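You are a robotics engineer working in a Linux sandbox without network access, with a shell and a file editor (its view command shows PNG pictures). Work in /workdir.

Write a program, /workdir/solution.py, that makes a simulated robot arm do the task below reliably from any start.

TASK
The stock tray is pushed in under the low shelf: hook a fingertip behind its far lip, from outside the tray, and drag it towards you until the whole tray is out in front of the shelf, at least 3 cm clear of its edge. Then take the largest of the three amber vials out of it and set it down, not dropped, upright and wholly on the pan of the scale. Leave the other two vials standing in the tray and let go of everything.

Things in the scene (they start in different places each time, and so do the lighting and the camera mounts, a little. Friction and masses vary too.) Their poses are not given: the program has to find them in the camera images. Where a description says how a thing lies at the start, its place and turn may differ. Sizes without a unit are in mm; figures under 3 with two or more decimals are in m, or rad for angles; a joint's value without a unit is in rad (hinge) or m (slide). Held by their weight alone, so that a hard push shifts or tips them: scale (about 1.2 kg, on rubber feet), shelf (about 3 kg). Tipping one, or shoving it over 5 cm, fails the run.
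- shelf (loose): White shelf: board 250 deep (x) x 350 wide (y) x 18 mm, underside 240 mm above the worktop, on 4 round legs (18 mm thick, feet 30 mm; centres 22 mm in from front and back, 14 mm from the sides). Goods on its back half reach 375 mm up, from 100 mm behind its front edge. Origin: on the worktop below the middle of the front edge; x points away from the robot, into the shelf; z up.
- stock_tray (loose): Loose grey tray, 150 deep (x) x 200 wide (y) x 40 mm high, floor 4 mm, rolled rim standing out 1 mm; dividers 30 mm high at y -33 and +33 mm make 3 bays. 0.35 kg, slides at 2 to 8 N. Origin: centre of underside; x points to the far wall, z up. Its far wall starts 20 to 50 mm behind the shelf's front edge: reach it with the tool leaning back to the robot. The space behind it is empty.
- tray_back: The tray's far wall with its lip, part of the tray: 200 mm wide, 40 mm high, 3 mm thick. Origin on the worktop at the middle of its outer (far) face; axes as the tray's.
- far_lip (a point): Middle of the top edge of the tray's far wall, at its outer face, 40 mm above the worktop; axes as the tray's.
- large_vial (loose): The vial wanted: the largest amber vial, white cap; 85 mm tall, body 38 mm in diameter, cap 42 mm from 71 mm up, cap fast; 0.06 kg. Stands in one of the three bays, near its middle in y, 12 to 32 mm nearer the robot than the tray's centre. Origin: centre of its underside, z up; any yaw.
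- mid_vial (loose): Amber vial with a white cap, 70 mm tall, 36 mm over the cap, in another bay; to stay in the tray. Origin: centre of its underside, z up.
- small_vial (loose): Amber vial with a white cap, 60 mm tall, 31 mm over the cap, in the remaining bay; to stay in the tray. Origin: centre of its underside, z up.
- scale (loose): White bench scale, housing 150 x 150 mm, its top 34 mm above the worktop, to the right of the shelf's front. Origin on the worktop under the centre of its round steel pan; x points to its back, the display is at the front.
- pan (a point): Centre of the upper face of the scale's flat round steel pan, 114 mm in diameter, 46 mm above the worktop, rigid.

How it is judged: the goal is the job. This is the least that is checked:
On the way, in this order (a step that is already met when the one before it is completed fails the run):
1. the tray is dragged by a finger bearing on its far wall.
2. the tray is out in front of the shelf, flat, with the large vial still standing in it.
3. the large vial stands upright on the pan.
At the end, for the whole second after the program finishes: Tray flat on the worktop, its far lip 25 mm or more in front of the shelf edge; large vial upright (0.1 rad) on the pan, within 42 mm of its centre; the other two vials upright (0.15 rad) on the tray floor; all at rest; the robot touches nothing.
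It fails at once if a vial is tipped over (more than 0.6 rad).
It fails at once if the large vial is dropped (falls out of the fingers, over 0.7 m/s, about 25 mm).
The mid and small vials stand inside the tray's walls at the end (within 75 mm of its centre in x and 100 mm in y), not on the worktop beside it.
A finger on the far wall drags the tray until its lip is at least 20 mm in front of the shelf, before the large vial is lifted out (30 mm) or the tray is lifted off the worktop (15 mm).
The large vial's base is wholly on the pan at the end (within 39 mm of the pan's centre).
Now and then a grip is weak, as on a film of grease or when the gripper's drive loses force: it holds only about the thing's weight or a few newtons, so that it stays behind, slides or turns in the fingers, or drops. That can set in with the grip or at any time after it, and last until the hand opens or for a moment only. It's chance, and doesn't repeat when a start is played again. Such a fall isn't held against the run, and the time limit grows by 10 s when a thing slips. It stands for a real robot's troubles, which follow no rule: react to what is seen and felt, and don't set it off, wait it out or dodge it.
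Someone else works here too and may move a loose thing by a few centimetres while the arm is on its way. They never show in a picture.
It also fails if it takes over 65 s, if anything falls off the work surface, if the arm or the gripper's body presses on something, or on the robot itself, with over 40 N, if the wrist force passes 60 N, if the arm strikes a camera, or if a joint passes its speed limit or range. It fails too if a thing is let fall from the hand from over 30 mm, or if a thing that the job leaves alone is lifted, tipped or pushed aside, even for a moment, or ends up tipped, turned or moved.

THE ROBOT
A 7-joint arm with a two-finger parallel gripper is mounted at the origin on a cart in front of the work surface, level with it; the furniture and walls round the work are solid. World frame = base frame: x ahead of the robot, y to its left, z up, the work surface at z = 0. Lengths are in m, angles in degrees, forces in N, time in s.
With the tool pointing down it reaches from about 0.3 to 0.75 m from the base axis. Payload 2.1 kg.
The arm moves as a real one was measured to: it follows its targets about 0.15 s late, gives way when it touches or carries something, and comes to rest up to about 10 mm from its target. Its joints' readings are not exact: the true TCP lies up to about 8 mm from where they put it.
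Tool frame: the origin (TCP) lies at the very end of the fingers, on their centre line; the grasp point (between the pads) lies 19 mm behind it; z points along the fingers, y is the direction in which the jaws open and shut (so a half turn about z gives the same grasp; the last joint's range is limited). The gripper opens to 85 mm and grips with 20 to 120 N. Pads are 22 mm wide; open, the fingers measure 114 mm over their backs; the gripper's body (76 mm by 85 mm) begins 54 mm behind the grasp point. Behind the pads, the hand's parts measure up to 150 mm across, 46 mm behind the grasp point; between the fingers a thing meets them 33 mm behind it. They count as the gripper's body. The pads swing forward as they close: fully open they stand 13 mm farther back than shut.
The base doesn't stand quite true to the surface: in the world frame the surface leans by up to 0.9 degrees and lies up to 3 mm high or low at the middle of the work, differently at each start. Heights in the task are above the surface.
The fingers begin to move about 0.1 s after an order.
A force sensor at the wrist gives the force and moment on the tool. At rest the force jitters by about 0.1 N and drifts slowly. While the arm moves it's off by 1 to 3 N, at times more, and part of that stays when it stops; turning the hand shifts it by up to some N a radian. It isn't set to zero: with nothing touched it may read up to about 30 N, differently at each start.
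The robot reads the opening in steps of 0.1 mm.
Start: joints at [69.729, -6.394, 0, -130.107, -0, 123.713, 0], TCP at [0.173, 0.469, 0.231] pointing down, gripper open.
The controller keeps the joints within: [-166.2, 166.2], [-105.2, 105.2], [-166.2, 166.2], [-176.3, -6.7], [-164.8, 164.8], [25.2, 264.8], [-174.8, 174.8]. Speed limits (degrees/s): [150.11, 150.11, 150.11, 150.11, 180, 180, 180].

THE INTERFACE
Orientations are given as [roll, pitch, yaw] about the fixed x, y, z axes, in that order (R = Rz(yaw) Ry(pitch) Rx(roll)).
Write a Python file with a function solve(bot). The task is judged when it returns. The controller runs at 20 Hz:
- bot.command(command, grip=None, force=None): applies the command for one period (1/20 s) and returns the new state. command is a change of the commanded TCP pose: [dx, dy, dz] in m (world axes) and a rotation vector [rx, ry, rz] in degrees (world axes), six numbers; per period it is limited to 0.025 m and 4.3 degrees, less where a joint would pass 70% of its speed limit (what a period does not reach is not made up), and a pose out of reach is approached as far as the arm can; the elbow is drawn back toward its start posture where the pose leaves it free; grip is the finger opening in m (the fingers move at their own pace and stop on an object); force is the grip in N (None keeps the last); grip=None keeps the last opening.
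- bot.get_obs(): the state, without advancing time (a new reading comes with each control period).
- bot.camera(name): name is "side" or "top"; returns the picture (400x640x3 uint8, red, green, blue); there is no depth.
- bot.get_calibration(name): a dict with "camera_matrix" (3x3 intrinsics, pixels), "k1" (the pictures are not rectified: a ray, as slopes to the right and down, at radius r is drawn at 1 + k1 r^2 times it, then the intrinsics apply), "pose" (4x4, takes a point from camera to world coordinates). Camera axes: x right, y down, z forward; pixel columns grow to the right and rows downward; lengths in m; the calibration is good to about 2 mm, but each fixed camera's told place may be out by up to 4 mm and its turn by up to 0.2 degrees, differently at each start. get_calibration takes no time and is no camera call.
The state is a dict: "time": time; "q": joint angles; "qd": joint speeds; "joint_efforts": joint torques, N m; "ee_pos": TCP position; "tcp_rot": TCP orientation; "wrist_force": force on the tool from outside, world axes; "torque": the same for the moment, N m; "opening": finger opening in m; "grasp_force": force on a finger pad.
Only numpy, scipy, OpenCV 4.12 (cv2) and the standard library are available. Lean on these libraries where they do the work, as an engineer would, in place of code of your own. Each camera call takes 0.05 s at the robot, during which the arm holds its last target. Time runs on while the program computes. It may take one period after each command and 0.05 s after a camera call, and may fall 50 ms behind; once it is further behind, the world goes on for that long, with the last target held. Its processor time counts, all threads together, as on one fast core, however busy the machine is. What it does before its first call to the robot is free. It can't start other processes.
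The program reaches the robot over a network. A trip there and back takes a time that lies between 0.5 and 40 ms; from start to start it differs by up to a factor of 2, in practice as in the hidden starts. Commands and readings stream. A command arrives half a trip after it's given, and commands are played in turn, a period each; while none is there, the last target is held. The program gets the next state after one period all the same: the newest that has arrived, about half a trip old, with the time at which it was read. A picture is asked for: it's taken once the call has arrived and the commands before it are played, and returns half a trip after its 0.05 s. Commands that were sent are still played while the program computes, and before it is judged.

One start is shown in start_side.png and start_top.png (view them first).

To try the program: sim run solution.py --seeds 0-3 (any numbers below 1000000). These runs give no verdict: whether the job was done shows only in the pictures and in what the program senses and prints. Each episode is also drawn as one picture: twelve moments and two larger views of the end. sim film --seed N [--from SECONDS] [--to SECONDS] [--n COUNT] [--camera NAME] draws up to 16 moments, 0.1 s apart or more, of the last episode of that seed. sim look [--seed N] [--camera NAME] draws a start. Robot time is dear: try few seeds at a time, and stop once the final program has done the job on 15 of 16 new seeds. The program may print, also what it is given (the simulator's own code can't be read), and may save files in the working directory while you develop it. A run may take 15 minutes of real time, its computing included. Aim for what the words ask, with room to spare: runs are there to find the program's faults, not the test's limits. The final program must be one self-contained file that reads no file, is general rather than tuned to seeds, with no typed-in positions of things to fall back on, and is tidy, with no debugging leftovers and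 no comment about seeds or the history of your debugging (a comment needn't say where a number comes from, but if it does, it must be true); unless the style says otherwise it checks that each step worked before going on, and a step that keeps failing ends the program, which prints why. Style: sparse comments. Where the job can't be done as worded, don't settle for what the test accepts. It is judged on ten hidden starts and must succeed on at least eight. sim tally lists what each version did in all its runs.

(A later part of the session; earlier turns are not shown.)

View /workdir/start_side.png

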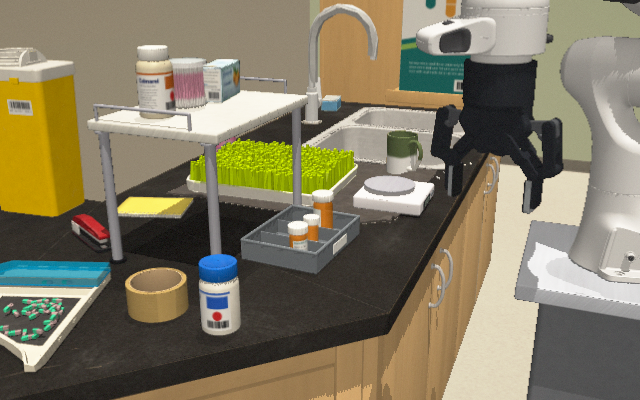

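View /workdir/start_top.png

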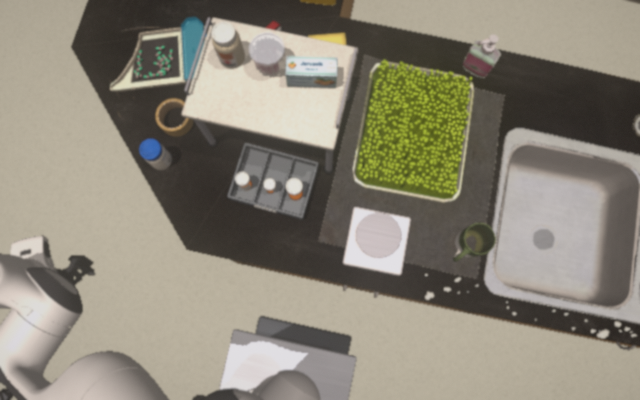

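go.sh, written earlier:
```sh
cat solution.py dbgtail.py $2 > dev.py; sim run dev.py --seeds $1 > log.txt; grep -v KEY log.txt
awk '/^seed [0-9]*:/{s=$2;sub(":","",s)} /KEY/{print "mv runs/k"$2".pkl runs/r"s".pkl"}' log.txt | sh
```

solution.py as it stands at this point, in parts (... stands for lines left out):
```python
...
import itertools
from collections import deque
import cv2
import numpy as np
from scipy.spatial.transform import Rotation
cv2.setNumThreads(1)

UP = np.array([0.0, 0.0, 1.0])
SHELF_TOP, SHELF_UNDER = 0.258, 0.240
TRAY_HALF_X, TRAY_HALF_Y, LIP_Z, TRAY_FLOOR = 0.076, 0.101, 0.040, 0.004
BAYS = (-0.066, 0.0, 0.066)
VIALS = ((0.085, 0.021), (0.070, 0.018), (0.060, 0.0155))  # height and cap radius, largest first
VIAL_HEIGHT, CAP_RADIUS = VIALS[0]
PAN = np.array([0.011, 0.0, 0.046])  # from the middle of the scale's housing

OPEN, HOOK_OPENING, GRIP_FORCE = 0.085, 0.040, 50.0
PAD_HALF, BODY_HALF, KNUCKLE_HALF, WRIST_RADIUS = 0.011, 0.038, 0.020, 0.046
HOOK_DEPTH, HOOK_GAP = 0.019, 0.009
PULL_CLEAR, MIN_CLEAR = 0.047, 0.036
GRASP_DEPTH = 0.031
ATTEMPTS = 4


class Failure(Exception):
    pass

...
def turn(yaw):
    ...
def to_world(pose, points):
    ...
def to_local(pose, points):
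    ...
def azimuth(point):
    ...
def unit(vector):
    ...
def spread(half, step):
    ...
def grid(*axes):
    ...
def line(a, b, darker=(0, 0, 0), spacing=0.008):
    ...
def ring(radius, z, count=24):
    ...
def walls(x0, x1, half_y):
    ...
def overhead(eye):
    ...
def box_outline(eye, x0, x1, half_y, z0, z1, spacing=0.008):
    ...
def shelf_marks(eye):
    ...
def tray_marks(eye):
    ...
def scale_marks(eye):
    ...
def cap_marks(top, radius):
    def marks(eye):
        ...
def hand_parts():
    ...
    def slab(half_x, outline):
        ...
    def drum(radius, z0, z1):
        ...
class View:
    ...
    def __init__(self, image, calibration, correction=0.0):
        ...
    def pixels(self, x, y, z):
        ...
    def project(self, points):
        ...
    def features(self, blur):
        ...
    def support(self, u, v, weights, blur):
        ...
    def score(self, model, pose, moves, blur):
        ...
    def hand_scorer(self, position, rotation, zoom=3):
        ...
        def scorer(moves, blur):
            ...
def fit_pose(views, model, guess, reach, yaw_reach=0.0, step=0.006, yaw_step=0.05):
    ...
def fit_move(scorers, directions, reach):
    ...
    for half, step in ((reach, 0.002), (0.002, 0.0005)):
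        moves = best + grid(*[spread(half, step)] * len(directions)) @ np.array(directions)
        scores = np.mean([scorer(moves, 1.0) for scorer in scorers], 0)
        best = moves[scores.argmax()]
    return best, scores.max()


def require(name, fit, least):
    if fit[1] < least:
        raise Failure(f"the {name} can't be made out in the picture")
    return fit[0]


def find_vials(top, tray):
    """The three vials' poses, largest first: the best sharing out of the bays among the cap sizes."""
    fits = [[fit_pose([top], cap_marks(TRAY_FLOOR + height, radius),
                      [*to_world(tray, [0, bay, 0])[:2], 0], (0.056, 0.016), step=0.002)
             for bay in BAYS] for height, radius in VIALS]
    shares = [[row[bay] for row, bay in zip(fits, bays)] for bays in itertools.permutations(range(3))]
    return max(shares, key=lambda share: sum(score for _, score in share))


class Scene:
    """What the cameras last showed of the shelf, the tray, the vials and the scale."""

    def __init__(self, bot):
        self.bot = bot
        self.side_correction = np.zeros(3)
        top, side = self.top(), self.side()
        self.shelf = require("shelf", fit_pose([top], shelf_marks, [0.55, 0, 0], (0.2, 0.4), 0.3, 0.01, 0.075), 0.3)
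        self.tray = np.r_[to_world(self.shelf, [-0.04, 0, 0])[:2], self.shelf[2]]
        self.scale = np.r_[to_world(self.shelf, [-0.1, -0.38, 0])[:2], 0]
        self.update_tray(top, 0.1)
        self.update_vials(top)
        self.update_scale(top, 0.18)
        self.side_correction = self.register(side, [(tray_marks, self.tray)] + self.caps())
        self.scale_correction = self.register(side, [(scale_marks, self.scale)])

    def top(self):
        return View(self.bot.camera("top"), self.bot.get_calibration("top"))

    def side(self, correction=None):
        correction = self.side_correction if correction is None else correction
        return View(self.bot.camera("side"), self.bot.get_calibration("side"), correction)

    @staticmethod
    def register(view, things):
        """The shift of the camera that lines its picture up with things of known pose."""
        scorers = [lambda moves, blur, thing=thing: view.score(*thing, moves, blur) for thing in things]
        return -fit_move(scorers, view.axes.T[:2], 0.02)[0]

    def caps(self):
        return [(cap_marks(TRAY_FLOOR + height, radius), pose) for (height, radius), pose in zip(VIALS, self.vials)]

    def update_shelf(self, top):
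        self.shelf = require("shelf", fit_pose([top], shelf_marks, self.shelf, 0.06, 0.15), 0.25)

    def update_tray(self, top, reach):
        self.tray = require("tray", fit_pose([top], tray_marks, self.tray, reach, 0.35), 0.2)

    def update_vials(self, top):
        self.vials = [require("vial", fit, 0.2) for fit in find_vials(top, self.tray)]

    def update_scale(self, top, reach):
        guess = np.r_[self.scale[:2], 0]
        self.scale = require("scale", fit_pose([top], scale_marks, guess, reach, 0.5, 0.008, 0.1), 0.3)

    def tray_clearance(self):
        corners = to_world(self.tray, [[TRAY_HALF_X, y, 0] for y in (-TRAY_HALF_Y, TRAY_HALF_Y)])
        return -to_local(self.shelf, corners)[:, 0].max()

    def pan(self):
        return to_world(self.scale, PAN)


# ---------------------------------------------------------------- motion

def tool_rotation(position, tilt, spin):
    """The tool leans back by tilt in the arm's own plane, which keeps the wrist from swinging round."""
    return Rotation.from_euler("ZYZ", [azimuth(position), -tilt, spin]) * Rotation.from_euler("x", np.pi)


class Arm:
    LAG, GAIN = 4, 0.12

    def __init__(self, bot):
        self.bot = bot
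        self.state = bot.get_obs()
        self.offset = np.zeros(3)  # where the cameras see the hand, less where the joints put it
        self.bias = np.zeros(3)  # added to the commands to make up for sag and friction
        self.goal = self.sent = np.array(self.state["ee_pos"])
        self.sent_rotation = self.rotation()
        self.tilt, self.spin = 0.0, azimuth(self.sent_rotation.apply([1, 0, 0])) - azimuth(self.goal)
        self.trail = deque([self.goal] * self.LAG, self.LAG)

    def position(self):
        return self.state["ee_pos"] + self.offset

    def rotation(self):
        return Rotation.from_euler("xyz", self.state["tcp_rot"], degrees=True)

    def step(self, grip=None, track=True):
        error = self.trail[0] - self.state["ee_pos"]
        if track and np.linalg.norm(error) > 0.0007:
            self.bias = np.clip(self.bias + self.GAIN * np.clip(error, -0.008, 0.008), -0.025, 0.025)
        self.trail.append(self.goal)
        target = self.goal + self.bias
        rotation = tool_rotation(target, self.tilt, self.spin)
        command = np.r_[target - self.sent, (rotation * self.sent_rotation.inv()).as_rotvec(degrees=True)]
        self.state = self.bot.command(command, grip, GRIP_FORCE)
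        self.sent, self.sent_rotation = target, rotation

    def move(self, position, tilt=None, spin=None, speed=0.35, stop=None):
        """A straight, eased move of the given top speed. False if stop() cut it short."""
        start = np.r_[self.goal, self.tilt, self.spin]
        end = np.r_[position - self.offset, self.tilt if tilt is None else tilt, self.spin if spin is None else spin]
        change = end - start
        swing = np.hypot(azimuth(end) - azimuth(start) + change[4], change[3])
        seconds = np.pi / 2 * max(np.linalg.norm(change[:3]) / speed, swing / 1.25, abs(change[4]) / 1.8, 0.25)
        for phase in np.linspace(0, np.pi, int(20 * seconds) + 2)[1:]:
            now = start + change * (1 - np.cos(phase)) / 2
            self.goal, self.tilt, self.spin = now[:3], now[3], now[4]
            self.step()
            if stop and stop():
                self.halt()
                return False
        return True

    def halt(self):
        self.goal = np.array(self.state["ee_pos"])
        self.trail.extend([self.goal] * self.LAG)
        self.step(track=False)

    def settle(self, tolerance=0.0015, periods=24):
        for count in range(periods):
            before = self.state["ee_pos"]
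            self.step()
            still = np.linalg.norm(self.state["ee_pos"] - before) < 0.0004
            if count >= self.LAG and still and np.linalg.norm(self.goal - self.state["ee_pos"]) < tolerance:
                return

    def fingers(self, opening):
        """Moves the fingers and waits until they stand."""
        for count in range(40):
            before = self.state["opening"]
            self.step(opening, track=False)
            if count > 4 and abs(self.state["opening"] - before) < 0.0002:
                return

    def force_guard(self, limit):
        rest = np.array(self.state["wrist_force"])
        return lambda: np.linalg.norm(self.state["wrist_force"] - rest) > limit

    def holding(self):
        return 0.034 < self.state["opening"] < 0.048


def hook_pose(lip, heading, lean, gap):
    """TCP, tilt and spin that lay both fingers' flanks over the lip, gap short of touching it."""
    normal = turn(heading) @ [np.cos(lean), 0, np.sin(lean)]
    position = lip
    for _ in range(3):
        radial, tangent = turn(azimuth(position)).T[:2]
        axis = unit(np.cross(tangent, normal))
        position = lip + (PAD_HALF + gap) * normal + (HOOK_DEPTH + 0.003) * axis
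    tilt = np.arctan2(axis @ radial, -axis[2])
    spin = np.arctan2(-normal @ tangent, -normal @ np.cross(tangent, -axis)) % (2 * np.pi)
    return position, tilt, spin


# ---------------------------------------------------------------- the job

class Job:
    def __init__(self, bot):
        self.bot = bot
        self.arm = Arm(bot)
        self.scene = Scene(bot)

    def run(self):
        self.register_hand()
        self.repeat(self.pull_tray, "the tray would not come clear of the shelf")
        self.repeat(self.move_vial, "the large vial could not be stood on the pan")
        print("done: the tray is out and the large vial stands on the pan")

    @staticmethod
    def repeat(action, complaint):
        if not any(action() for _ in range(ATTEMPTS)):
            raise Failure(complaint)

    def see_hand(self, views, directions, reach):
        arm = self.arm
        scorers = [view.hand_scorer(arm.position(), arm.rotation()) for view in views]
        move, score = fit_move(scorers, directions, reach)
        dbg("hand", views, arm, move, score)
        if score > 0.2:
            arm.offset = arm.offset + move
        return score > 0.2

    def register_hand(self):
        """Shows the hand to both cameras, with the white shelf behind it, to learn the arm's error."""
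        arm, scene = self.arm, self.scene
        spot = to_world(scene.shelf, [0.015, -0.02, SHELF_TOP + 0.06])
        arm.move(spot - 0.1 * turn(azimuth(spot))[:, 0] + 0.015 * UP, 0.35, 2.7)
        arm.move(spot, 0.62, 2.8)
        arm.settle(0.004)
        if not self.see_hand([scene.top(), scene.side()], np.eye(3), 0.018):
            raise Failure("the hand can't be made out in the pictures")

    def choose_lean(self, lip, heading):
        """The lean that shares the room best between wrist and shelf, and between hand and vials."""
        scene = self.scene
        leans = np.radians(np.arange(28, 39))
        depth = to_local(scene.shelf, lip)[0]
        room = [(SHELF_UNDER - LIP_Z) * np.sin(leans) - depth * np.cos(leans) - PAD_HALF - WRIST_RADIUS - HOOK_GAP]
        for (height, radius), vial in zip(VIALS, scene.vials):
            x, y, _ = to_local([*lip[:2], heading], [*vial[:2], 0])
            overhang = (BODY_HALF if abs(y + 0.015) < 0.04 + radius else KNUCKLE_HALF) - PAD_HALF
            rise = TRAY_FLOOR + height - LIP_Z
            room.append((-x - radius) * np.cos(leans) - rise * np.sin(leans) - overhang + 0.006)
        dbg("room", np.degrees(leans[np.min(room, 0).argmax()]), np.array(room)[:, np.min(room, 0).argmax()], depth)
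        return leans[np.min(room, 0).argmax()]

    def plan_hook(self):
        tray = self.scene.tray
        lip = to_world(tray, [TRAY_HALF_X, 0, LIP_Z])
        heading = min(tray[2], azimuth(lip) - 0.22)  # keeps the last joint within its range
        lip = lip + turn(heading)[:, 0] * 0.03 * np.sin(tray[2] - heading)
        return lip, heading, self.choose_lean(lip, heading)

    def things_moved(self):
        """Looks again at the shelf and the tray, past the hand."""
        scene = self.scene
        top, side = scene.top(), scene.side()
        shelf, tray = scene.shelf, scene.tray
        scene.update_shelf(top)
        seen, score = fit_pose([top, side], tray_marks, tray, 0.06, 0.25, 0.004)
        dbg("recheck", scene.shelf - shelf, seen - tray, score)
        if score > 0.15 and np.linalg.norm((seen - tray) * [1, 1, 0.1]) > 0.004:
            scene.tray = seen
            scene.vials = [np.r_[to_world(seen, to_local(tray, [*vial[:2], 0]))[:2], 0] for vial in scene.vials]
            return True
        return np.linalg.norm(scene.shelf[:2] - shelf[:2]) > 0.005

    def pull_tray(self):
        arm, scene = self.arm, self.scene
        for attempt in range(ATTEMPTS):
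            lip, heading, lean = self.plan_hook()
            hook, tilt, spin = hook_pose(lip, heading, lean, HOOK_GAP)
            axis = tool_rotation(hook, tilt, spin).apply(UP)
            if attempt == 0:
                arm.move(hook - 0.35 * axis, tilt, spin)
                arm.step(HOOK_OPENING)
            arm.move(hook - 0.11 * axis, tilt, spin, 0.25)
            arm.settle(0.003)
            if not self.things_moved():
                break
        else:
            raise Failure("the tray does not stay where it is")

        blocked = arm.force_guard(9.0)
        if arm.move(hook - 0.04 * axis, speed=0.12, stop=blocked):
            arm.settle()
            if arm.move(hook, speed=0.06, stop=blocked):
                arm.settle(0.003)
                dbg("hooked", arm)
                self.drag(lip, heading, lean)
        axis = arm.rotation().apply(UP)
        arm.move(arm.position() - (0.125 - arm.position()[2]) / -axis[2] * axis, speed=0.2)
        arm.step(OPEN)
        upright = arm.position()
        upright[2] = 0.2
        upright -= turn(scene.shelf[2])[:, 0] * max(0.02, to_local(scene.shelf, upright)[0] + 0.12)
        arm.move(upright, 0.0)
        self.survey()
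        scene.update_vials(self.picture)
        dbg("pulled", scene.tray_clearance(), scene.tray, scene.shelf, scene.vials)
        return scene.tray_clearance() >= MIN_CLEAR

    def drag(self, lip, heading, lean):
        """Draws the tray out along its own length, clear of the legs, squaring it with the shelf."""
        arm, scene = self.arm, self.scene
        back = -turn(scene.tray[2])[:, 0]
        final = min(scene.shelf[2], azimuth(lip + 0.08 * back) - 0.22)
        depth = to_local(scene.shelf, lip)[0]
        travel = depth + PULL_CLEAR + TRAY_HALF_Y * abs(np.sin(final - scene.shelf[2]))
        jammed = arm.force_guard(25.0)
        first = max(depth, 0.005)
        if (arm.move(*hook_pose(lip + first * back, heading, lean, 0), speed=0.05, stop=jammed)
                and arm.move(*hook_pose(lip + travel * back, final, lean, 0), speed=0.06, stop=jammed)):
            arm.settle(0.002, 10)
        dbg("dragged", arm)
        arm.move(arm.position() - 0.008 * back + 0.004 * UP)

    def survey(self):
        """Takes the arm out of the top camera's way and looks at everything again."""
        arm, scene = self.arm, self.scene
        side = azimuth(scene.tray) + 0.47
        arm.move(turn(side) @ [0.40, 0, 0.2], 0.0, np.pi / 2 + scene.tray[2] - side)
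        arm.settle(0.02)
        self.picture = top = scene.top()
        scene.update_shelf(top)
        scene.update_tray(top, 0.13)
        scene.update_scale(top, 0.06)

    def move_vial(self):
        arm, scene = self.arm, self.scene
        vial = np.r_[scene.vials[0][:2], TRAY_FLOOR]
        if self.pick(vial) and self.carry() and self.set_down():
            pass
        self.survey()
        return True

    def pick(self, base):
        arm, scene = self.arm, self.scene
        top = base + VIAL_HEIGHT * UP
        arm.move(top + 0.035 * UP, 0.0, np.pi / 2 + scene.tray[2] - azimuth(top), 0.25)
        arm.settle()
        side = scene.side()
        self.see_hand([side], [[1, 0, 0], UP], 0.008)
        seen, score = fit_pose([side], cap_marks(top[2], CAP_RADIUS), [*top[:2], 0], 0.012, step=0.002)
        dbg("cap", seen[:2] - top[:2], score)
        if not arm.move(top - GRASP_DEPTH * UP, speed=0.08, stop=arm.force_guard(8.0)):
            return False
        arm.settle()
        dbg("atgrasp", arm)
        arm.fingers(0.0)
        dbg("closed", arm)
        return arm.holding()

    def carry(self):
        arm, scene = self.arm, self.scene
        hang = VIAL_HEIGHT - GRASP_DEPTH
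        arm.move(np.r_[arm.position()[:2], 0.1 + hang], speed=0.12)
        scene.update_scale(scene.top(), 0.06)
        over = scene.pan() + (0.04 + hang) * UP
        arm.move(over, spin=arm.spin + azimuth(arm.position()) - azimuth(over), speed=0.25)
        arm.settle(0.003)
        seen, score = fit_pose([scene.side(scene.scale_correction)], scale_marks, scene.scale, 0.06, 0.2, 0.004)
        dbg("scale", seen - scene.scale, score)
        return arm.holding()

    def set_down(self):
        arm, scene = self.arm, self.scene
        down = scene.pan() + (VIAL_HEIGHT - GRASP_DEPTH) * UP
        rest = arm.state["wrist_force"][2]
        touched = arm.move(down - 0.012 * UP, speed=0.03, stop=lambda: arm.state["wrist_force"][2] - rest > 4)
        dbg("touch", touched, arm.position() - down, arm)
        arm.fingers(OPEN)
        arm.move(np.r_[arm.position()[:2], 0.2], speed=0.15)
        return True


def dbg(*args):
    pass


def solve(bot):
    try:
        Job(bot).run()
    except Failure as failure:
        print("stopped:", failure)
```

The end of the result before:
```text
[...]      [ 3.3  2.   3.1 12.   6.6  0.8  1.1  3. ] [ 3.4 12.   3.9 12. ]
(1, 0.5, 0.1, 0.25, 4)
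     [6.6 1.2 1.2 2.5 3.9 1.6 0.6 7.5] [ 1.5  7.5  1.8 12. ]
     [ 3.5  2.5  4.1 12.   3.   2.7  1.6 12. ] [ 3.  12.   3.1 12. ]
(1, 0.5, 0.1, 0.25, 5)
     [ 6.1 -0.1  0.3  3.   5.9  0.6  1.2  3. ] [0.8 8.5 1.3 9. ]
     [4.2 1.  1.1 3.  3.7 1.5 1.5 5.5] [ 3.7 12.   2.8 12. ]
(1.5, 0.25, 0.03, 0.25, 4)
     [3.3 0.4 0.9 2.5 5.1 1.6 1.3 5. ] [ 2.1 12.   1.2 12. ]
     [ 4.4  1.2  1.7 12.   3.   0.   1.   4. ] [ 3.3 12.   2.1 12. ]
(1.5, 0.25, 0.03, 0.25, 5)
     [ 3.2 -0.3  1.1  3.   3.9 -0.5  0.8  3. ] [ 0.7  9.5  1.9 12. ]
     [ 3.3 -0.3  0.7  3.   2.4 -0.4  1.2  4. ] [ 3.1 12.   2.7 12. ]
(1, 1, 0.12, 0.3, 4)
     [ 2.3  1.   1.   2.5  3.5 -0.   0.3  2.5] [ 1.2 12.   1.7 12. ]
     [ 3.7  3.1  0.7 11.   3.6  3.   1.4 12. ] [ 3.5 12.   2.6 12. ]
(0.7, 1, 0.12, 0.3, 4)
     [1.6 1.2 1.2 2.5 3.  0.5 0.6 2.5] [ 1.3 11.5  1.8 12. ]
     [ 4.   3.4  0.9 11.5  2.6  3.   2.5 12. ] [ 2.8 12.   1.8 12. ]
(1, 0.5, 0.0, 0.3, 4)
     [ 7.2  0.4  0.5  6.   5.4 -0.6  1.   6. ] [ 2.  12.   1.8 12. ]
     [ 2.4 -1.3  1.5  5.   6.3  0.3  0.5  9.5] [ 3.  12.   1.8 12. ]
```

```bash
cd /workdir; python - <<'E'
s=open('solution.py').read()
a=s.index("def require(name");b=s.index("# ---------------------------------------------------------------- motion")
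s=s[:a]+'''def require(name, fit, least):
    dbg("fit", name, fit[1]) if fit[1] < least + 0.08 else 0
    if fit[1] < least:
        raise Failure(f"the {name} can't be made out in the picture")
    return fit[0]


def fit_vial(views, size, base, reach, yaw=0.0):
    """Searches round base for an upright vial's cap; returns the vial's base point and the score."""
    height, radius = size
    pose, score = fit_pose(views, cap_marks(base[2] + height, radius), [*base[:2], yaw], reach, step=0.002)
    return np.r_[pose[:2], base[2]], score


class Scene:
    """What the cameras last showed of the shelf, the tray, the vials and the scale."""

    def __init__(self, bot):
        self.bot = bot
        self.side_correction = np.zeros(3)
        top, side = self.top(), self.side()
        self.shelf = require("shelf", fit_pose([top], shelf_marks, [0.55, 0, 0], (0.2, 0.4), 0.3, 0.01, 0.075), 0.3)
        self.tray = np.r_[to_world(self.shelf, [-0.04, 0, 0])[:2], self.shelf[2]]
        self.scale = np.r_[to_world(self.shelf, [-0.1, -0.38, 0])[:2], 0]
        self.update_tray(top)
        self.update_scale(top, 0.18)
        self.sort_vials(top)
        caps = [(cap_marks(base[2] + height, radius), [*base[:2], 0])
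                for (height, radius), base in zip(VIALS, self.vials)]
        self.side_correction = self.register(side, [(tray_marks, self.tray)] + caps)
        self.scale_correction = self.register(side, [(scale_marks, self.scale)])

    def top(self):
        return View(self.bot.camera("top"), self.bot.get_calibration("top"))

    def side(self, correction=None):
        correction = self.side_correction if correction is None else correction
        return View(self.bot.camera("side"), self.bot.get_calibration("side"), correction)

    @staticmethod
    def register(view, things):
        """The shift of the camera that lines its picture up with things of known pose."""
        scorers = [lambda moves, blur, thing=thing: view.score(*thing, moves, blur) for thing in things]
        return -fit_move(scorers, view.axes.T[:2], 0.022)[0]

    def update_shelf(self, top):
        self.shelf = require("shelf", fit_pose([top], shelf_marks, self.shelf, 0.06, 0.15), 0.25)

    def update_tray(self, top):
        self.tray = require("tray", fit_pose([top], tray_marks, self.tray, 0.13, 0.35), 0.2)

    def update_scale(self, top, reach):
        guess = np.r_[self.scale[:2], 0]
        self.scale = require("scale", fit_pose([top], scale_marks, guess, reach, 0.5, 0.008, 0.1), 0.3)

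    def fit_in_bay(self, views, size, bay):
        return fit_vial(views, size, to_world(self.tray, [0, bay, TRAY_FLOOR]), (0.056, 0.022))

    def sort_vials(self, top):
        """Shares the bays out among the three cap sizes in the way that fits best."""
        fits = [{bay: self.fit_in_bay([top], size, bay) for bay in BAYS} for size in VIALS]
        self.bays = max(itertools.permutations(BAYS), key=lambda bays: sum(f[bay][1] for f, bay in zip(fits, bays)))
        self.vials = [require("vial", f[bay], 0.25) for f, bay in zip(fits, self.bays)]

    def update_vials(self, top, side, left_at):
        """Finds the vials again, the large one in its bay, on the pan or near where the hand left it."""
        others = [require("smaller vial", self.fit_in_bay([top], size, bay), 0.25)
                  for size, bay in zip(VIALS[1:], self.bays[1:])]
        fits = [self.fit_in_bay([top, side], VIALS[0], self.bays[0]),
                fit_vial([top, side], VIALS[0], self.pan(), 0.06),
                fit_vial([top, side], VIALS[0], left_at * [1, 1, 0], 0.07)]
        dbg("cands", [(f[0], round(float(f[1]), 2)) for f in fits])
        fits = [fit for fit in fits if all(np.linalg.norm((fit[0] - other)[:2]) > 0.03 for other in others)]
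        large = require("large vial", max(fits, key=lambda fit: fit[1], default=(None, 0)), 0.25)
        if np.all(np.abs(to_local(self.tray, large)[:2]) < [TRAY_HALF_X, TRAY_HALF_Y]):
            large[2] = TRAY_FLOOR
        if large[2] < PAN[2]:
            large = fit_vial([top], VIALS[0], large, 0.006)[0]
        self.vials = [large] + others

    def tray_clearance(self):
        corners = to_world(self.tray, [[TRAY_HALF_X, y, 0] for y in (-TRAY_HALF_Y, TRAY_HALF_Y)])
        return -to_local(self.shelf, corners)[:, 0].max()

    def pan(self):
        return to_world(self.scale, PAN)


'''+s[b:]
a=s.index("class Arm:");b=s.index("def hook_pose")
s=s[:a]+'''class Arm:
    """Moves the TCP in the cameras' world, with feedback against the joints' friction."""

    LAG = 5  # periods from a command to its reading

    def __init__(self, bot):
        self.bot = bot
        self.state = bot.get_obs()
        self.offset = np.zeros(3)  # where the cameras see the hand, less where the joints put it
        self.push, self.bias = np.zeros(3), np.zeros(3)  # proportional and integral feedback
        self.moved = 0.0
        self.goal = self.sent = np.array(self.state["ee_pos"])
        self.sent_rotation = self.rotation()
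        self.tilt, self.spin = 0.0, azimuth(self.sent_rotation.apply([1, 0, 0])) - azimuth(self.goal)
        self.trail = deque([self.goal] * self.LAG, self.LAG)

    def position(self):
        return self.state["ee_pos"] + self.offset

    def rotation(self):
        return Rotation.from_euler("xyz", self.state["tcp_rot"], degrees=True)

    def step(self, grip=None, touching=False):
        before = np.array(self.state["ee_pos"])
        error = np.clip(self.trail[0] - before, -0.008, 0.008)
        self.push += 0.25 * (1.5 * error - self.push)
        if not touching and np.linalg.norm(error) > 0.0007:
            self.bias = np.clip(self.bias + (0.22 if self.moved < 0.0003 else 0.03) * error, -0.02, 0.02)
        self.trail.append(self.goal)
        target = self.goal + self.push + self.bias
        rotation = tool_rotation(target, self.tilt, self.spin)
        command = np.r_[target - self.sent, (rotation * self.sent_rotation.inv()).as_rotvec(degrees=True)]
        self.state = self.bot.command(command, grip, GRIP_FORCE)
        self.sent, self.sent_rotation = target, rotation
        self.moved = np.linalg.norm(self.state["ee_pos"] - before)

    def move(self, position, tilt=None, spin=None, speed=0.35, stop=None, touching=False):
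        """A straight, eased move of the given top speed. False if stop() cut it short."""
        start = np.r_[self.goal, self.tilt, self.spin]
        end = np.r_[position - self.offset, self.tilt if tilt is None else tilt, self.spin if spin is None else spin]
        change = end - start
        swing = np.hypot(azimuth(end) - azimuth(start) + change[4], change[3])
        seconds = np.pi / 2 * max(np.linalg.norm(change[:3]) / speed, swing / 1.2, abs(change[4]) / 1.7, 0.25)
        phases = np.linspace(0, np.pi, int(20 * seconds) + 2)[1:]
        for phase in np.r_[phases, [np.pi] * (self.LAG if stop else 0)]:
            now = start + change * (1 - np.cos(phase)) / 2
            self.goal, self.tilt, self.spin = now[:3], now[3], now[4]
            self.step(touching=touching)
            if stop and stop():
                self.goal = np.array(self.state["ee_pos"])
                self.trail.extend([self.goal] * self.LAG)
                self.step(touching=True)
                return False
        return True

    def settle(self, tolerance=0.002):
        for _ in range(24):
            self.step()
            if self.moved < 0.0004 and np.linalg.norm(self.goal - self.state["ee_pos"]) < tolerance:
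                return

    def fingers(self, opening):
        """Moves the fingers and waits until they stand."""
        for count in range(40):
            before = self.state["opening"]
            self.step(opening, touching=True)
            if count > 4 and abs(self.state["opening"] - before) < 0.0002:
                return

    def force_guard(self, limit):
        rest = np.array(self.state["wrist_force"])
        return lambda: np.linalg.norm(self.state["wrist_force"] - rest) > limit

    def holding(self):
        return 0.034 < self.state["opening"] < 0.048

    def firm(self):
        return self.holding() and self.state["grasp_force"] > GRIP_FORCE / 3


'''+s[b:]
a=s.index("class Job:");b=s.index("def dbg(")
s=s[:a]+'''class Job:
    def __init__(self, bot):
        self.arm = Arm(bot)
        self.scene = Scene(bot)
        self.left_at = None  # where the hand last let go of, or lost, the large vial
        self.side_before = None  # the side picture of the last survey

    def run(self):
        scene = self.scene
        self.register_hand()
        pulls = carries = 0
        while True:
            if scene.tray_clearance() < MIN_CLEAR:
                pulls += 1
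                if pulls > ATTEMPTS:
                    raise Failure("the tray would not come clear of the shelf")
                self.pull_tray()
            elif np.linalg.norm(scene.vials[0] - scene.pan()) > PAN_TOLERANCE:
                carries += 1
                if carries > ATTEMPTS:
                    raise Failure("the large vial could not be stood on the pan")
                self.move_vial()
            else:
                break
            self.survey()
        print(f"done: the tray is {1000 * scene.tray_clearance():.0f} mm clear of the shelf and the large vial "
              f"stands {1000 * np.linalg.norm(scene.vials[0] - scene.pan()):.0f} mm from the pan's centre")

    def see_hand(self, views, directions, reach):
        arm = self.arm
        scorers = [view.hand_scorer(arm.position(), arm.rotation()) for view in views]
        move, score = fit_move(scorers, directions, reach)
        dbg("hand", views, arm, move, score)
        if score > 0.2:
            arm.offset = arm.offset + move
        return score > 0.2

    def register_hand(self):
        """Shows the hand to both cameras, with the white shelf behind it, to learn the arm's error."""
        arm, scene = self.arm, self.scene
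        spot = to_world(scene.shelf, [0.015, -0.02, SHELF_TOP + 0.06])
        arm.move(spot - 0.1 * turn(azimuth(spot))[:, 0] + 0.015 * UP, 0.35, 2.7)
        arm.move(spot, 0.62, 2.8)
        arm.settle(0.01)
        views = [scene.top()]
        arm.state = arm.bot.get_obs()
        if not self.see_hand(views + [scene.side()], np.eye(3), 0.018):
            raise Failure("the hand can't be made out in the pictures")

    def survey(self):
        """Takes the arm out of the cameras' way and looks at everything again."""
        arm, scene = self.arm, self.scene
        aside = azimuth(scene.tray) + 0.47
        arm.move(turn(aside) @ [0.40, 0, 0.27], 0.0, np.pi / 2 + scene.tray[2] - aside, 0.4)
        arm.settle(0.03)
        top, self.side_before = scene.top(), scene.side()
        scene.update_shelf(top)
        scene.update_tray(top)
        scene.update_scale(top, 0.06)
        if self.left_at is None:
            scene.sort_vials(top)
        else:
            scene.update_vials(top, self.side_before, self.left_at)
        dbg("survey", scene.tray_clearance(), scene.tray, scene.shelf, scene.pan(), [to_local(scene.tray, v)[:2] for v in scene.vials])

    # ------------------------------------------------------------ the tray

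    def choose_lean(self, lip, heading):
        """The lean that shares the room best between wrist and shelf, and between hand and vials."""
        scene = self.scene
        leans = np.radians(np.arange(30, 43))
        depth = to_local(scene.shelf, lip)[0]
        room = [(SHELF_UNDER - LIP_Z) * np.sin(leans) - depth * np.cos(leans) - PAD_HALF - WRIST_RADIUS - HOOK_GAP]
        for (height, radius), vial in zip(VIALS, scene.vials):
            x, y, _ = to_local([*lip[:2], heading], vial)
            if abs(y) < TRAY_HALF_Y:
                overhang = (BODY_HALF if abs(y) < 0.035 + radius else KNUCKLE_HALF) - PAD_HALF
                rise = TRAY_FLOOR + height - LIP_Z
                room.append((-x - radius) * np.cos(leans) - rise * np.sin(leans) - overhang)
        dbg("room", np.degrees(leans[np.min(room, 0).argmax()]), np.array(room)[:, np.min(room, 0).argmax()], depth)
        return leans[np.min(room, 0).argmax()]

    def plan_hook(self):
        tray = self.scene.tray
        lip = to_world(tray, [TRAY_HALF_X, 0, LIP_Z])
        heading = reachable_heading(tray[2], lip)
        lip = lip + turn(heading)[:, 0] * 0.03 * np.sin(tray[2] - heading)
        return lip, heading, self.choose_lean(lip, heading)

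    def tray_moved(self):
        """Looks again at the shelf and the tray, past the hand, and takes over any change."""
        scene = self.scene
        top, side = scene.top(), scene.side()
        shelf, tray = scene.shelf, scene.tray
        scene.update_shelf(top)
        seen, score = fit_pose([top, side], tray_marks, tray, 0.06, 0.25, 0.004)
        dbg("recheck", scene.shelf - shelf, seen - tray, score)
        if score > 0.15 and np.linalg.norm((seen - tray) * [1, 1, 0.1]) > 0.005:
            scene.tray = seen
            scene.vials = [to_world(seen, to_local(tray, vial)) for vial in scene.vials]
            return True
        return np.linalg.norm(scene.shelf[:2] - shelf[:2]) > 0.006

    def pull_tray(self):
        arm, scene = self.arm, self.scene
        hook, tilt, spin = hook_pose(*self.plan_hook(), HOOK_GAP)
        arm.move(hook - 0.35 * tool_rotation(hook, tilt, spin).apply(UP), tilt, spin)
        arm.step(HOOK_OPENING)
        scene.update_shelf(scene.top())
        for _ in range(ATTEMPTS):
            plan = self.plan_hook()
            if self.insert_fingers(*plan):
                self.drag(*plan)
                break
            self.withdraw()
        else:
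            raise Failure("the fingers can't be got behind the tray's lip")
        self.withdraw()
        arm.step(OPEN)
        upright = np.r_[arm.position()[:2], 0.22]
        upright -= turn(scene.shelf[2])[:, 0] * max(0.02, to_local(scene.shelf, upright)[0] + 0.12)
        arm.move(upright, 0.0)

    def insert_fingers(self, lip, heading, lean):
        arm = self.arm
        hook, tilt, spin = hook_pose(lip, heading, lean, HOOK_GAP)
        axis = tool_rotation(hook, tilt, spin).apply(UP)
        if not arm.move(hook - 0.11 * axis, tilt, spin, 0.22, arm.force_guard(12.0)):
            self.tray_moved()
            return False
        arm.settle(0.004)
        if self.tray_moved():
            return False
        arrived = arm.move(hook, speed=0.09, stop=arm.force_guard(8.0))
        arm.settle(0.003)
        dbg("hooked", arrived, arm)
        return not self.tray_moved() and arrived

    def withdraw(self):
        """Backs out along the tool's axis until the fingertips are above the vials."""
        arm = self.arm
        axis = arm.rotation().apply(UP)
        rise = 0.125 - arm.position()[2]
        if rise > 0.015:
            arm.move(arm.position() + rise / axis[2] * axis, speed=0.18)

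    def drag(self, lip, heading, lean):
        """Draws the tray out along its own length, past the legs, then squares it with the shelf."""
        arm, scene = self.arm, self.scene
        back = -turn(scene.tray[2])[:, 0]
        final = reachable_heading(scene.shelf[2], lip + 0.08 * back)
        depth = to_local(scene.shelf, lip)[0]
        travel = depth + PULL_CLEAR + TRAY_HALF_Y * abs(np.sin(final - scene.shelf[2]))
        jammed = arm.force_guard(25.0)
        for distance, facing in ((max(depth, 0.005), heading), (travel, final)):
            pose = hook_pose(lip + distance * back, facing, lean, 0)
            if not arm.move(*pose, speed=0.06, stop=jammed, touching=True):
                break
        dbg("dragged", arm)
        arm.move(arm.position() - 0.008 * back + 0.004 * UP)

    # ------------------------------------------------------------ the vial

    def move_vial(self):
        arm = self.arm
        base = self.scene.vials[0]
        if self.reach_for(base):
            hang = arm.position()[2] - base[2]
            arm.fingers(0.0)
            dbg("closed", arm)
            if arm.firm() and self.lift(base, hang) and self.carry(hang):
                self.set_down(self.scene.pan(), hang)
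            dbg("letgo", arm)
            self.left_at = arm.position()
            arm.fingers(OPEN)
        arm.move(np.r_[arm.position()[:2], 0.18], speed=0.18)

    def reach_for(self, base):
        """Brings the open fingers round the cap, one in front of it and one behind."""
        arm, scene = self.arm, self.scene
        top = base + VIAL_HEIGHT * UP
        arm.move(top + 0.03 * UP, 0.0, np.pi / 2 + scene.tray[2] - azimuth(top), 0.3)
        arm.settle(0.003)
        side = scene.side()
        self.see_hand([side], [[1, 0, 0], UP], 0.008)
        (before, was), (now, score) = (fit_vial([view], VIALS[0], base, (0.008, 0.016)) for view in (self.side_before, side))
        dbg("cap", before - base, was, now - base, score)
        if score < 0.5 * was or np.any(np.abs(now - before)[:2] > [0.005, 0.008]):
            return False
        if not arm.move(top - GRASP_DEPTH * UP, speed=0.08, stop=arm.force_guard(8.0)):
            return False
        arm.settle()
        return True

    def lift(self, base, hang):
        """Lifts the vial over whatever stands on its way; puts it back if the grip gives."""
        arm, scene = self.arm, self.scene
        tops = [vial[2] + height for vial, (height, _) in zip(scene.vials[1:], VIALS[1:]) if vial[1] < base[1]]
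        height = max(tops + [PAN[2]]) + 0.025
        recent = deque([True], 3)

        def giving():
            recent.append(arm.firm())
            return not any(recent)

        if arm.move(np.r_[arm.position()[:2], height + hang], speed=0.12, stop=giving):
            return True
        if arm.holding():
            self.set_down(base, hang)
        return False

    def carry(self, hang):
        arm, scene = self.arm, self.scene
        scene.update_scale(scene.top(), 0.06)
        for _ in range(ATTEMPTS):
            over = scene.pan() + (0.025 + hang) * UP
            start, end = to_local(scene.shelf, [arm.position(), over])
            corner = np.array([np.interp(-0.19, [end[1], start[1]], [end[0], start[0]]), -0.19, start[2]])
            route = [over]
            if start[1] > corner[1] and corner[0] > -0.1:
                route.insert(0, to_world(scene.shelf, [-0.11, *corner[1:]]))
            if not all(arm.move(point, speed=0.25, stop=lambda: not arm.holding()) for point in route):
                return False
            seen, score = fit_pose([scene.side(scene.scale_correction)], scale_marks, scene.scale, 0.06, 0.2, 0.004)
            dbg("scale", seen - scene.scale, score)
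            if score < 0.25 or np.linalg.norm((seen - scene.scale)[:2]) < 0.008:
                break
            scene.scale = seen
        return True

    def set_down(self, spot, hang):
        """Lowers the vial until the wrist feels it stand, or it must be standing."""
        arm = self.arm
        rest = arm.state["wrist_force"][2]
        standing = spot + hang * UP
        for _ in range(ATTEMPTS):
            if arm.move(standing - 0.010 * UP, speed=0.04,
                        stop=lambda: arm.state["wrist_force"][2] - rest > 3.5 or not arm.holding()):
                break
            dbg("touch", arm.position() - standing, arm)
            if not arm.holding() or arm.position()[2] < standing[2] + 0.008 or arm.state["wrist_force"][2] - rest > 5:
                break


'''+s[b:]
s=s.replace('''def hook_pose(''','''def reachable_heading(heading, lip):
    """Limits the hook's heading so that the last joint stays within its range."""
    return min(heading, azimuth(lip) - 0.22)


def hook_pose(''')
s=s.replace("PULL_CLEAR, MIN_CLEAR = 0.047, 0.036","PULL_CLEAR, MIN_CLEAR = 0.052, 0.035").replace("GRASP_DEPTH = 0.031","GRASP_DEPTH, PAN_TOLERANCE = 0.031, 0.030")
s=s.replace("def fit_vial(views, size, base, reach, yaw=0.0)","def fit_vial(views, size, base, reach)").replace("[*base[:2], yaw], reach","[*base[:2], 0], reach").replace("VIAL_HEIGHT, CAP_RADIUS = VIALS[0]","VIAL_HEIGHT = VIALS[0][0]")
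open('solution.py','w').write(s)
E
sh go.sh 1-3
```

```text
seed 1: ran (38.98 s, 0.95 s of it while the program computed)
  peaks (forces smoothed over 0.04 s; joint_speed as a share of its limit): {'wrist_N': 13.41, 'joint_speed': 0.74}
  printed:
    4.9 hand [err [ 1.5  7.3 10.2] off [0. 0. 0.] q [  37.  -14.  -22. -139.  -13.  161. -150.] F [ 0.5 -4.3 -1.6] op 0.0854 gf 0.0 rot 0.7] [-0.0095  0.0005  0.    ] 0.4417
    4.9 room 31.0000 [0.0083 0.0087 0.0376 0.0433] 0.0335
    5.7 room 31.0000 [0.0083 0.0087 0.0376 0.0433] 0.0335
    9.2 recheck [0. 0. 0.] [-0.001  0.     0.012] 0.3188
    12.6 hooked True [err [6.3 1.7 4.8] off [-9.5  0.5  0. ] q [  16.   31.    0. -129.    3.  192. -169.] F [ 0.7 -4.1 -1.8] op 0.0400 gf 0.0 rot 0.5]
    12.9 recheck [0.0014 0.     0.    ] [0.    0.    0.022] 0.2533
    15.9 dragged [err [ 4.   0.7 -0. ] off [-9.5  0.5  0. ] q [  17.   25.    1. -145.    1.  201. -168.] F [ 2.6 -4.5 -0.9] op 0.0400 gf 1.4 rot 1.0]
    21.9 survey 0.0439 [0.4447 0.1692 0.0418] [0.5655 0.17   0.0498] [ 0.451  -0.1772  0.046 ] [array([-0.0171,  0.0019]), array([-0.017 ,  0.0619]), array([-0.0167, -0.0625])]
    24.4 hand [err [-1.5  0.2 -2.5] off [-9.5  0.5  0. ] q [  24.   -0.   -2. -142.   -1.  141.  -68.] F [ 1.7 -6.4 -3. ] op 0.0850 gf 0.0 rot 1.8] [ 0.0045  0.     -0.001 ] 0.5938
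    24.4 cap [-0.004 -0.004  0.   ] 0.5648 [-0.0048 -0.004   0.    ] 0.5627
    27.6 closed [err [0.5 0.1 0. ] off [-5.   0.5 -1. ] q [  24.    7.   -2. -143.   -2.  150.  -68.] F [ 2.  -6.7 -3.1] op 0.0395 gf 50.2 rot 1.6]
    31.5 scale [ 0.     -0.0006  0.038 ] 0.5938
    32.8 touch [ 0.0026 -0.0012  0.0022] [err [ 0.3 -1.9  0. ] off [-5.   0.5 -1. ] q [ -10.    5.  -10. -138.   -2.  142.  -68.] F [ 0.9 -6.3  3.9] op 0.0395 gf 50.9 rot 2.4]
    32.8 letgo [err [ 0.3 -1.9  0. ] off [-5.   0.5 -1. ] q [ -10.    5.  -10. -138.   -2.  142.  -68.] F [ 0.9 -6.3  3.9] op 0.0395 gf 50.9 rot 2.4]
    37.7 cands [(array([0.4067, 0.166 , 0.004 ]), 0.23), (array([ 0.451 , -0.1752,  0.046 ]), 0.49), (array([ 0.4584, -0.1803,  0.    ]), 0.26)]
    37.7 survey 0.0439 [0.4447 0.1692 0.0418] [0.5655 0.17   0.0498] [ 0.451  -0.1772  0.046 ] [array([-0.0081, -0.3443]), array([-0.0174,  0.0627]), array([-0.0167, -0.0625])]
    done: the tray is 44 mm clear of the shelf and the large vial stands 2 mm from the pan's centre
seed 2: stopped at 67.64 s: the arm or the gripper's body pressed on something with over 40 N (gripper body on large_vial_c0) (67.64 s, 1.31 s of it while the program computed)
  peaks (forces smoothed over 0.04 s; joint_speed as a share of its limit): {'wrist_N': 15.88, 'joint_speed': 0.76}; upsets: ['scale was moved 19 mm at 42.6 s']
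  printed:
    4.9 hand [err [1.7 5.  9.9] off [0. 0. 0.] q [  39.  -11.  -21. -135.  -10.  161. -153.] F [-0.6 -1.7 -9.2] op 0.0854 gf 0.0 rot 0.7] [-0.0045 -0.0015  0.    ] 0.4956
    4.9 room 37.0000 [0.0251 0.0254 0.0297 0.0289] 0.0366
    5.8 room 37.0000 [0.0251 0.0254 0.0297 0.0289] 0.0366
    9.2 recheck [0. 0. 0.] [-0.0006 -0.0006 -0.008 ] 0.3844
    12.6 hooked True [err [-3.8 -3.3 -4.7] off [-4.5 -1.5  0. ] q [  18.   36.    2. -128.    3.  203. -161.] F [ -1.4  -2.5 -10.4] op 0.0400 gf 0.0 rot 1.6]
    12.9 recheck [0. 0. 0.] [-0.0006  0.     -0.008 ] 0.3239
    16.0 dragged [err [3.8 1.1 1.3] off [-4.5 -1.5  0. ] q [  22.   31.    2. -142.    2.  214. -159.] F [ 1.8 -2.3 -5.7] op 0.0400 gf 2.4 rot 1.2]
    22.4 survey 0.0433 [ 0.4605  0.2382 -0.067 ] [ 0.5784  0.2066 -0.063 ] [ 0.4769 -0.1021  0.046 ] [array([-0.0251,  0.0695]), array([-0.016 , -0.0671]), array([-0.0275,  0.0034])]
    25.0 hand [err [2.4 3.9 1.7] off [-4.5 -1.5  0. ] q [  35.   11.    1. -126.   -2.  137.  -48.] F [ -0.3  -2.4 -10. ] op 0.0850 gf 0.0 rot 1.4] [ 0.0045  0.     -0.0005] 0.4938
    25.0 cap [ 0.002  -0.0032  0.    ] 0.4414 [ 0.0012 -0.0032  0.    ] 0.5876
    28.2 closed [err [-3.1 -1.8 -2.4] off [ 0.  -1.5 -0.5] q [  35.   17.    1. -129.   -2.  145.  -48.] F [ -0.5  -2.8 -11.4] op 0.0396 gf 50.2 rot 2.0]
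    29.3 letgo [err [-1.3 -0.9  2.9] off [ 0.  -1.5 -0.5] q [  35.   18.    0. -129.   -2.  145.  -48.] F [-0.2 -2.9 -9.7] op 0.0404 gf 10.7 rot 2.0]
    33.2 cands [(array([0.4409, 0.3093, 0.004 ]), 0.54), (array([ 0.4137, -0.0465,  0.046 ]), 0.31), (array([0.4416, 0.3087, 0.    ]), 0.43)]
    33.2 survey 0.0433 [ 0.4605  0.2382 -0.067 ] [ 0.5784  0.2066 -0.063 ] [ 0.4769 -0.1021  0.046 ] [array([-0.0256,  0.0715]), array([-0.016 , -0.0671]), array([-0.0275,  0.0034])]
    35.8 hand [err [-0.4  2.   1.8] off [ 0.  -1.5 -0.5] q [  40.   10.   -4. -128.   -1.  137.  -48.] F [ -0.1  -2.4 -10.9] op 0.0850 gf 0.0 rot 1.8] [0.0015 0.     0.0005] 0.5348
    35.8 cap [ 0.002 -0.004  0.   ] 0.4479 [ 0.     -0.0048  0.    ] 0.5852
    38.5 closed [err [-0.3  0.4  1. ] off [ 1.5 -1.5  0. ] q [  38.   17.   -2. -128.   -1.  144.  -48.] F [ -0.4  -2.7 -11.5] op 0.0395 gf 50.2 rot 2.3]
    43.4 scale [ 0.016 -0.008  0.008] 0.5134
    44.2 scale [0. 0. 0.] 0.5280
    45.6 touch [ 0.0047  0.005  -0.0036] [err [ 0.3  1.2 -0. ] off [ 1.5 -1.5  0. ] q [  -3.    8.   -8. -134.   -2.  141.  -48.] F [-0.5 -4.1 -2.9] op 0.0395 gf 50.9 rot 2.8]
    45.6 letgo [err [ 0.3  1.2 -0. ] off [ 1.5 -1.5  0. ] q [  -3.    8.   -8. -134.   -2.  141.  -48.] F [-0.5 -4.1 -2.9] op 0.0395 gf 50.9 rot 2.8]
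    50.3 cands [(array([0.4109, 0.2813, 0.004 ]), 0.27), (array([ 0.4381, -0.051 ,  0.046 ]), 0.29), (array([ 0.4975, -0.109 ,  0.    ]), 0.35)]
    50.3 survey 0.0433 [ 0.4605  0.2382 -0.067 ] [ 0.5784  0.2066 -0.063 ] [ 0.4929 -0.111   0.046 ] [array([ 0.0649, -0.3416]), array([-0.016 , -0.0671]), array([-0.0283,  0.0029])]
    54.4 hand [err [-0.9  1.3 -2.6] off [ 1.5 -1.5  0. ] q [   3.    6.  -15. -135.   -0.  141.  -97.] F [ -0.8  -3.1 -11.4] op 0.0850 gf 0.0 rot 1.8] [-0.0015  0.     -0.0005] 0.6197
    54.4 cap [-0.0048 -0.0044  0.    ] 0.3779 [-0.0048 -0.0044  0.    ] 0.3798
    60.6 cands [(array([0.4109, 0.2813, 0.004 ]), 0.27), (array([ 0.4377, -0.051 ,  0.046 ]), 0.3), (array([ 0.4983, -0.1146,  0.    ]), 0.37)]
    60.6 survey 0.0433 [ 0.4605  0.2382 -0.067 ] [ 0.5784  0.2066 -0.063 ] [ 0.4929 -0.111   0.046 ] [array([ 0.0653, -0.3472]), array([-0.016 , -0.0671]), array([-0.0283,  0.0029])]
    64.7 hand [err [-1.2 -6.1 -1.3] off [ 0.  -1.5 -0.5] q [   2.    7.  -14. -134.   -0.  141.  -97.] F [ -0.5  -3.2 -10.4] op 0.0850 gf 0.0 rot 2.4] [ 0.0015  0.     -0.0025] 0.6357
    64.7 cap [-0.0032 -0.0056  0.    ] 0.3823 [-0.0032 -0.0056  0.    ] 0.3873
seed 3: ran (56.88 s, 1.62 s of it while the program computed)
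  peaks (forces smoothed over 0.04 s; joint_speed as a share of its limit): {'wrist_N': 10.21, 'joint_speed': 0.75}; upsets: ['scale was moved 25 mm at 47.1 s']
  printed:
    5.0 hand [err [0.4 6.3 9.6] off [0. 0. 0.] q [  39.  -23.  -19. -146.  -18.  159. -147.] F [2.8 0.4 0.6] op 0.0854 gf 0.0 rot 0.7] [-0.008  -0.0065  0.0055] 0.4764
    5.0 room 31.0000 [0.0114 0.0107 0.0461 0.0519] 0.0299
    5.8 room 31.0000 [0.0114 0.0107 0.0461 0.0519] 0.0299
    9.3 recheck [0. 0. 0.] [ 0.     -0.0016 -0.008 ] 0.3554
    11.9 hooked True [err [-1.2  2.5 -0.4] off [-8.  -6.5  5.5] q [  18.   28.    3. -139.    4.  198. -165.] F [ 2.8  0.  -0.1] op 0.0400 gf 0.0 rot 1.8]
    12.2 recheck [0.001 0.    0.   ] [-0.0006 -0.001  -0.008 ] 0.2981
    15.1 dragged [err [ 2.7  1.4 -0.1] off [-8.  -6.5  5.5] q [  22.   24.    3. -153.    3.  209. -163.] F [4.7 0.1 1.9] op 0.0400 gf 1.3 rot 0.6]
    20.4 fit tray 0.2575
    20.4 fit vial 0.3258
    20.4 fit vial 0.2748
    20.4 survey -0.0098 [0.4384 0.2012 0.0212] [0.506  0.2073 0.0072] [ 0.4344 -0.1801  0.046 ] [array([-0.0059,  0.0709]), array([ 0.0015, -0.0896]), array([ 0.0043, -0.0237])]
    20.4 room 30.0000 [0.0268 0.0192 0.0229 0.0097] 0.0084
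    22.9 room 30.0000 [0.0268 0.0192 0.0229 0.0097] 0.0084
    26.4 recheck [0. 0. 0.] [-0.0576 -0.0016  0.    ] 0.2879
    26.4 room 30.0000 [0.0767 0.0192 0.0229 0.0097] -0.0493
    28.6 recheck [0. 0. 0.] [0.0006 0.     0.008 ] 0.3798
    32.0 hooked True [err [ 2.8 -6.2  6.5] off [-8.  -6.5  5.5] q [  20.   22.    5. -153.    6.  207. -167.] F [ 2.8 -0.6 -0. ] op 0.0400 gf 0.0 rot 1.1]
    32.3 recheck [0. 0. 0.] [0.0006 0.     0.008 ] 0.3132
    33.6 dragged [err [-1.5 -1.2  7.4] off [-8.  -6.5  5.5] q [  22.   22.    3. -155.    4.  209. -165.] F [ 2.7  0.1 -0.1] op 0.0400 gf 0.0 rot 1.0]
    38.8 fit tray 0.2657
    38.8 survey 0.0469 [0.3806 0.1987 0.0332] [0.506  0.2073 0.0072] [ 0.4344 -0.1801  0.046 ] [array([-0.0182, -0.0054]), array([-0.0261, -0.0671]), array([-0.0247,  0.068 ])]
    41.2 hand [err [-0.6 -0.4  2. ] off [-8.  -6.5  5.5] q [  27.   -7.    3. -150.   -6.  141.  -57.] F [ 3.2 -0.1  0.1] op 0.0850 gf 0.0 rot 4.6] [ 0.0035  0.     -0.002 ] 0.6040
    41.2 cap [-0.002   0.0048  0.    ] 0.4457 [-0.0032  0.0108  0.    ] 0.2486
    44.4 closed [err [0.5 0.6 3.5] off [-4.5 -6.5  3.5] q [  28.    2.    2. -151.   -9.  151.  -56.] F [ 3.7  0.3 -0. ] op 0.0391 gf 50.2 rot 4.6]
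    48.8 scale [-0.012   0.0194  0.02  ] 0.4614
    49.5 scale [0.     0.0016 0.    ] 0.4897
    50.7 touch [-0.0009  0.0023  0.0007] [err [ 0.5 -0.3  0.2] off [-4.5 -6.5  3.5] q [ -10.    1.   -8. -144.   -8.  142.  -57.] F [ 3.7 -0.2  2.4] op 0.0391 gf 50.4 rot 5.5]
    50.7 letgo [err [ 0.5 -0.3  0.2] off [-4.5 -6.5  3.5] q [ -10.    1.   -8. -144.   -8.  142.  -57.] F [ 3.7 -0.2  2.4] op 0.0391 gf 50.4 rot 5.5]
    55.5 fit tray 0.2613
    55.5 cands [(array([0.3434, 0.1751, 0.004 ]), 0.31), (array([ 0.4199, -0.1572,  0.046 ]), 0.51), (array([ 0.3542, -0.189 ,  0.    ]), 0.29)]
    55.5 survey 0.0557 [0.371  0.1987 0.0412] [0.506  0.2073 0.0072] [ 0.4219 -0.1584  0.046 ] [array([ 0.0342, -0.3575]), array([-0.0169, -0.0681]), array([-0.0139,  0.0678])]
    done: the tray is 56 mm clear of the shelf and the large vial stands 2 mm from the pan's centre
seed 1 drawn, picture: /workdir/pics/film_19_1.png
seed 2 drawn, picture: /workdir/pics/film_19_2.png
seed 3 drawn, picture: /workdir/pics/film_19_3.png
3 run
```

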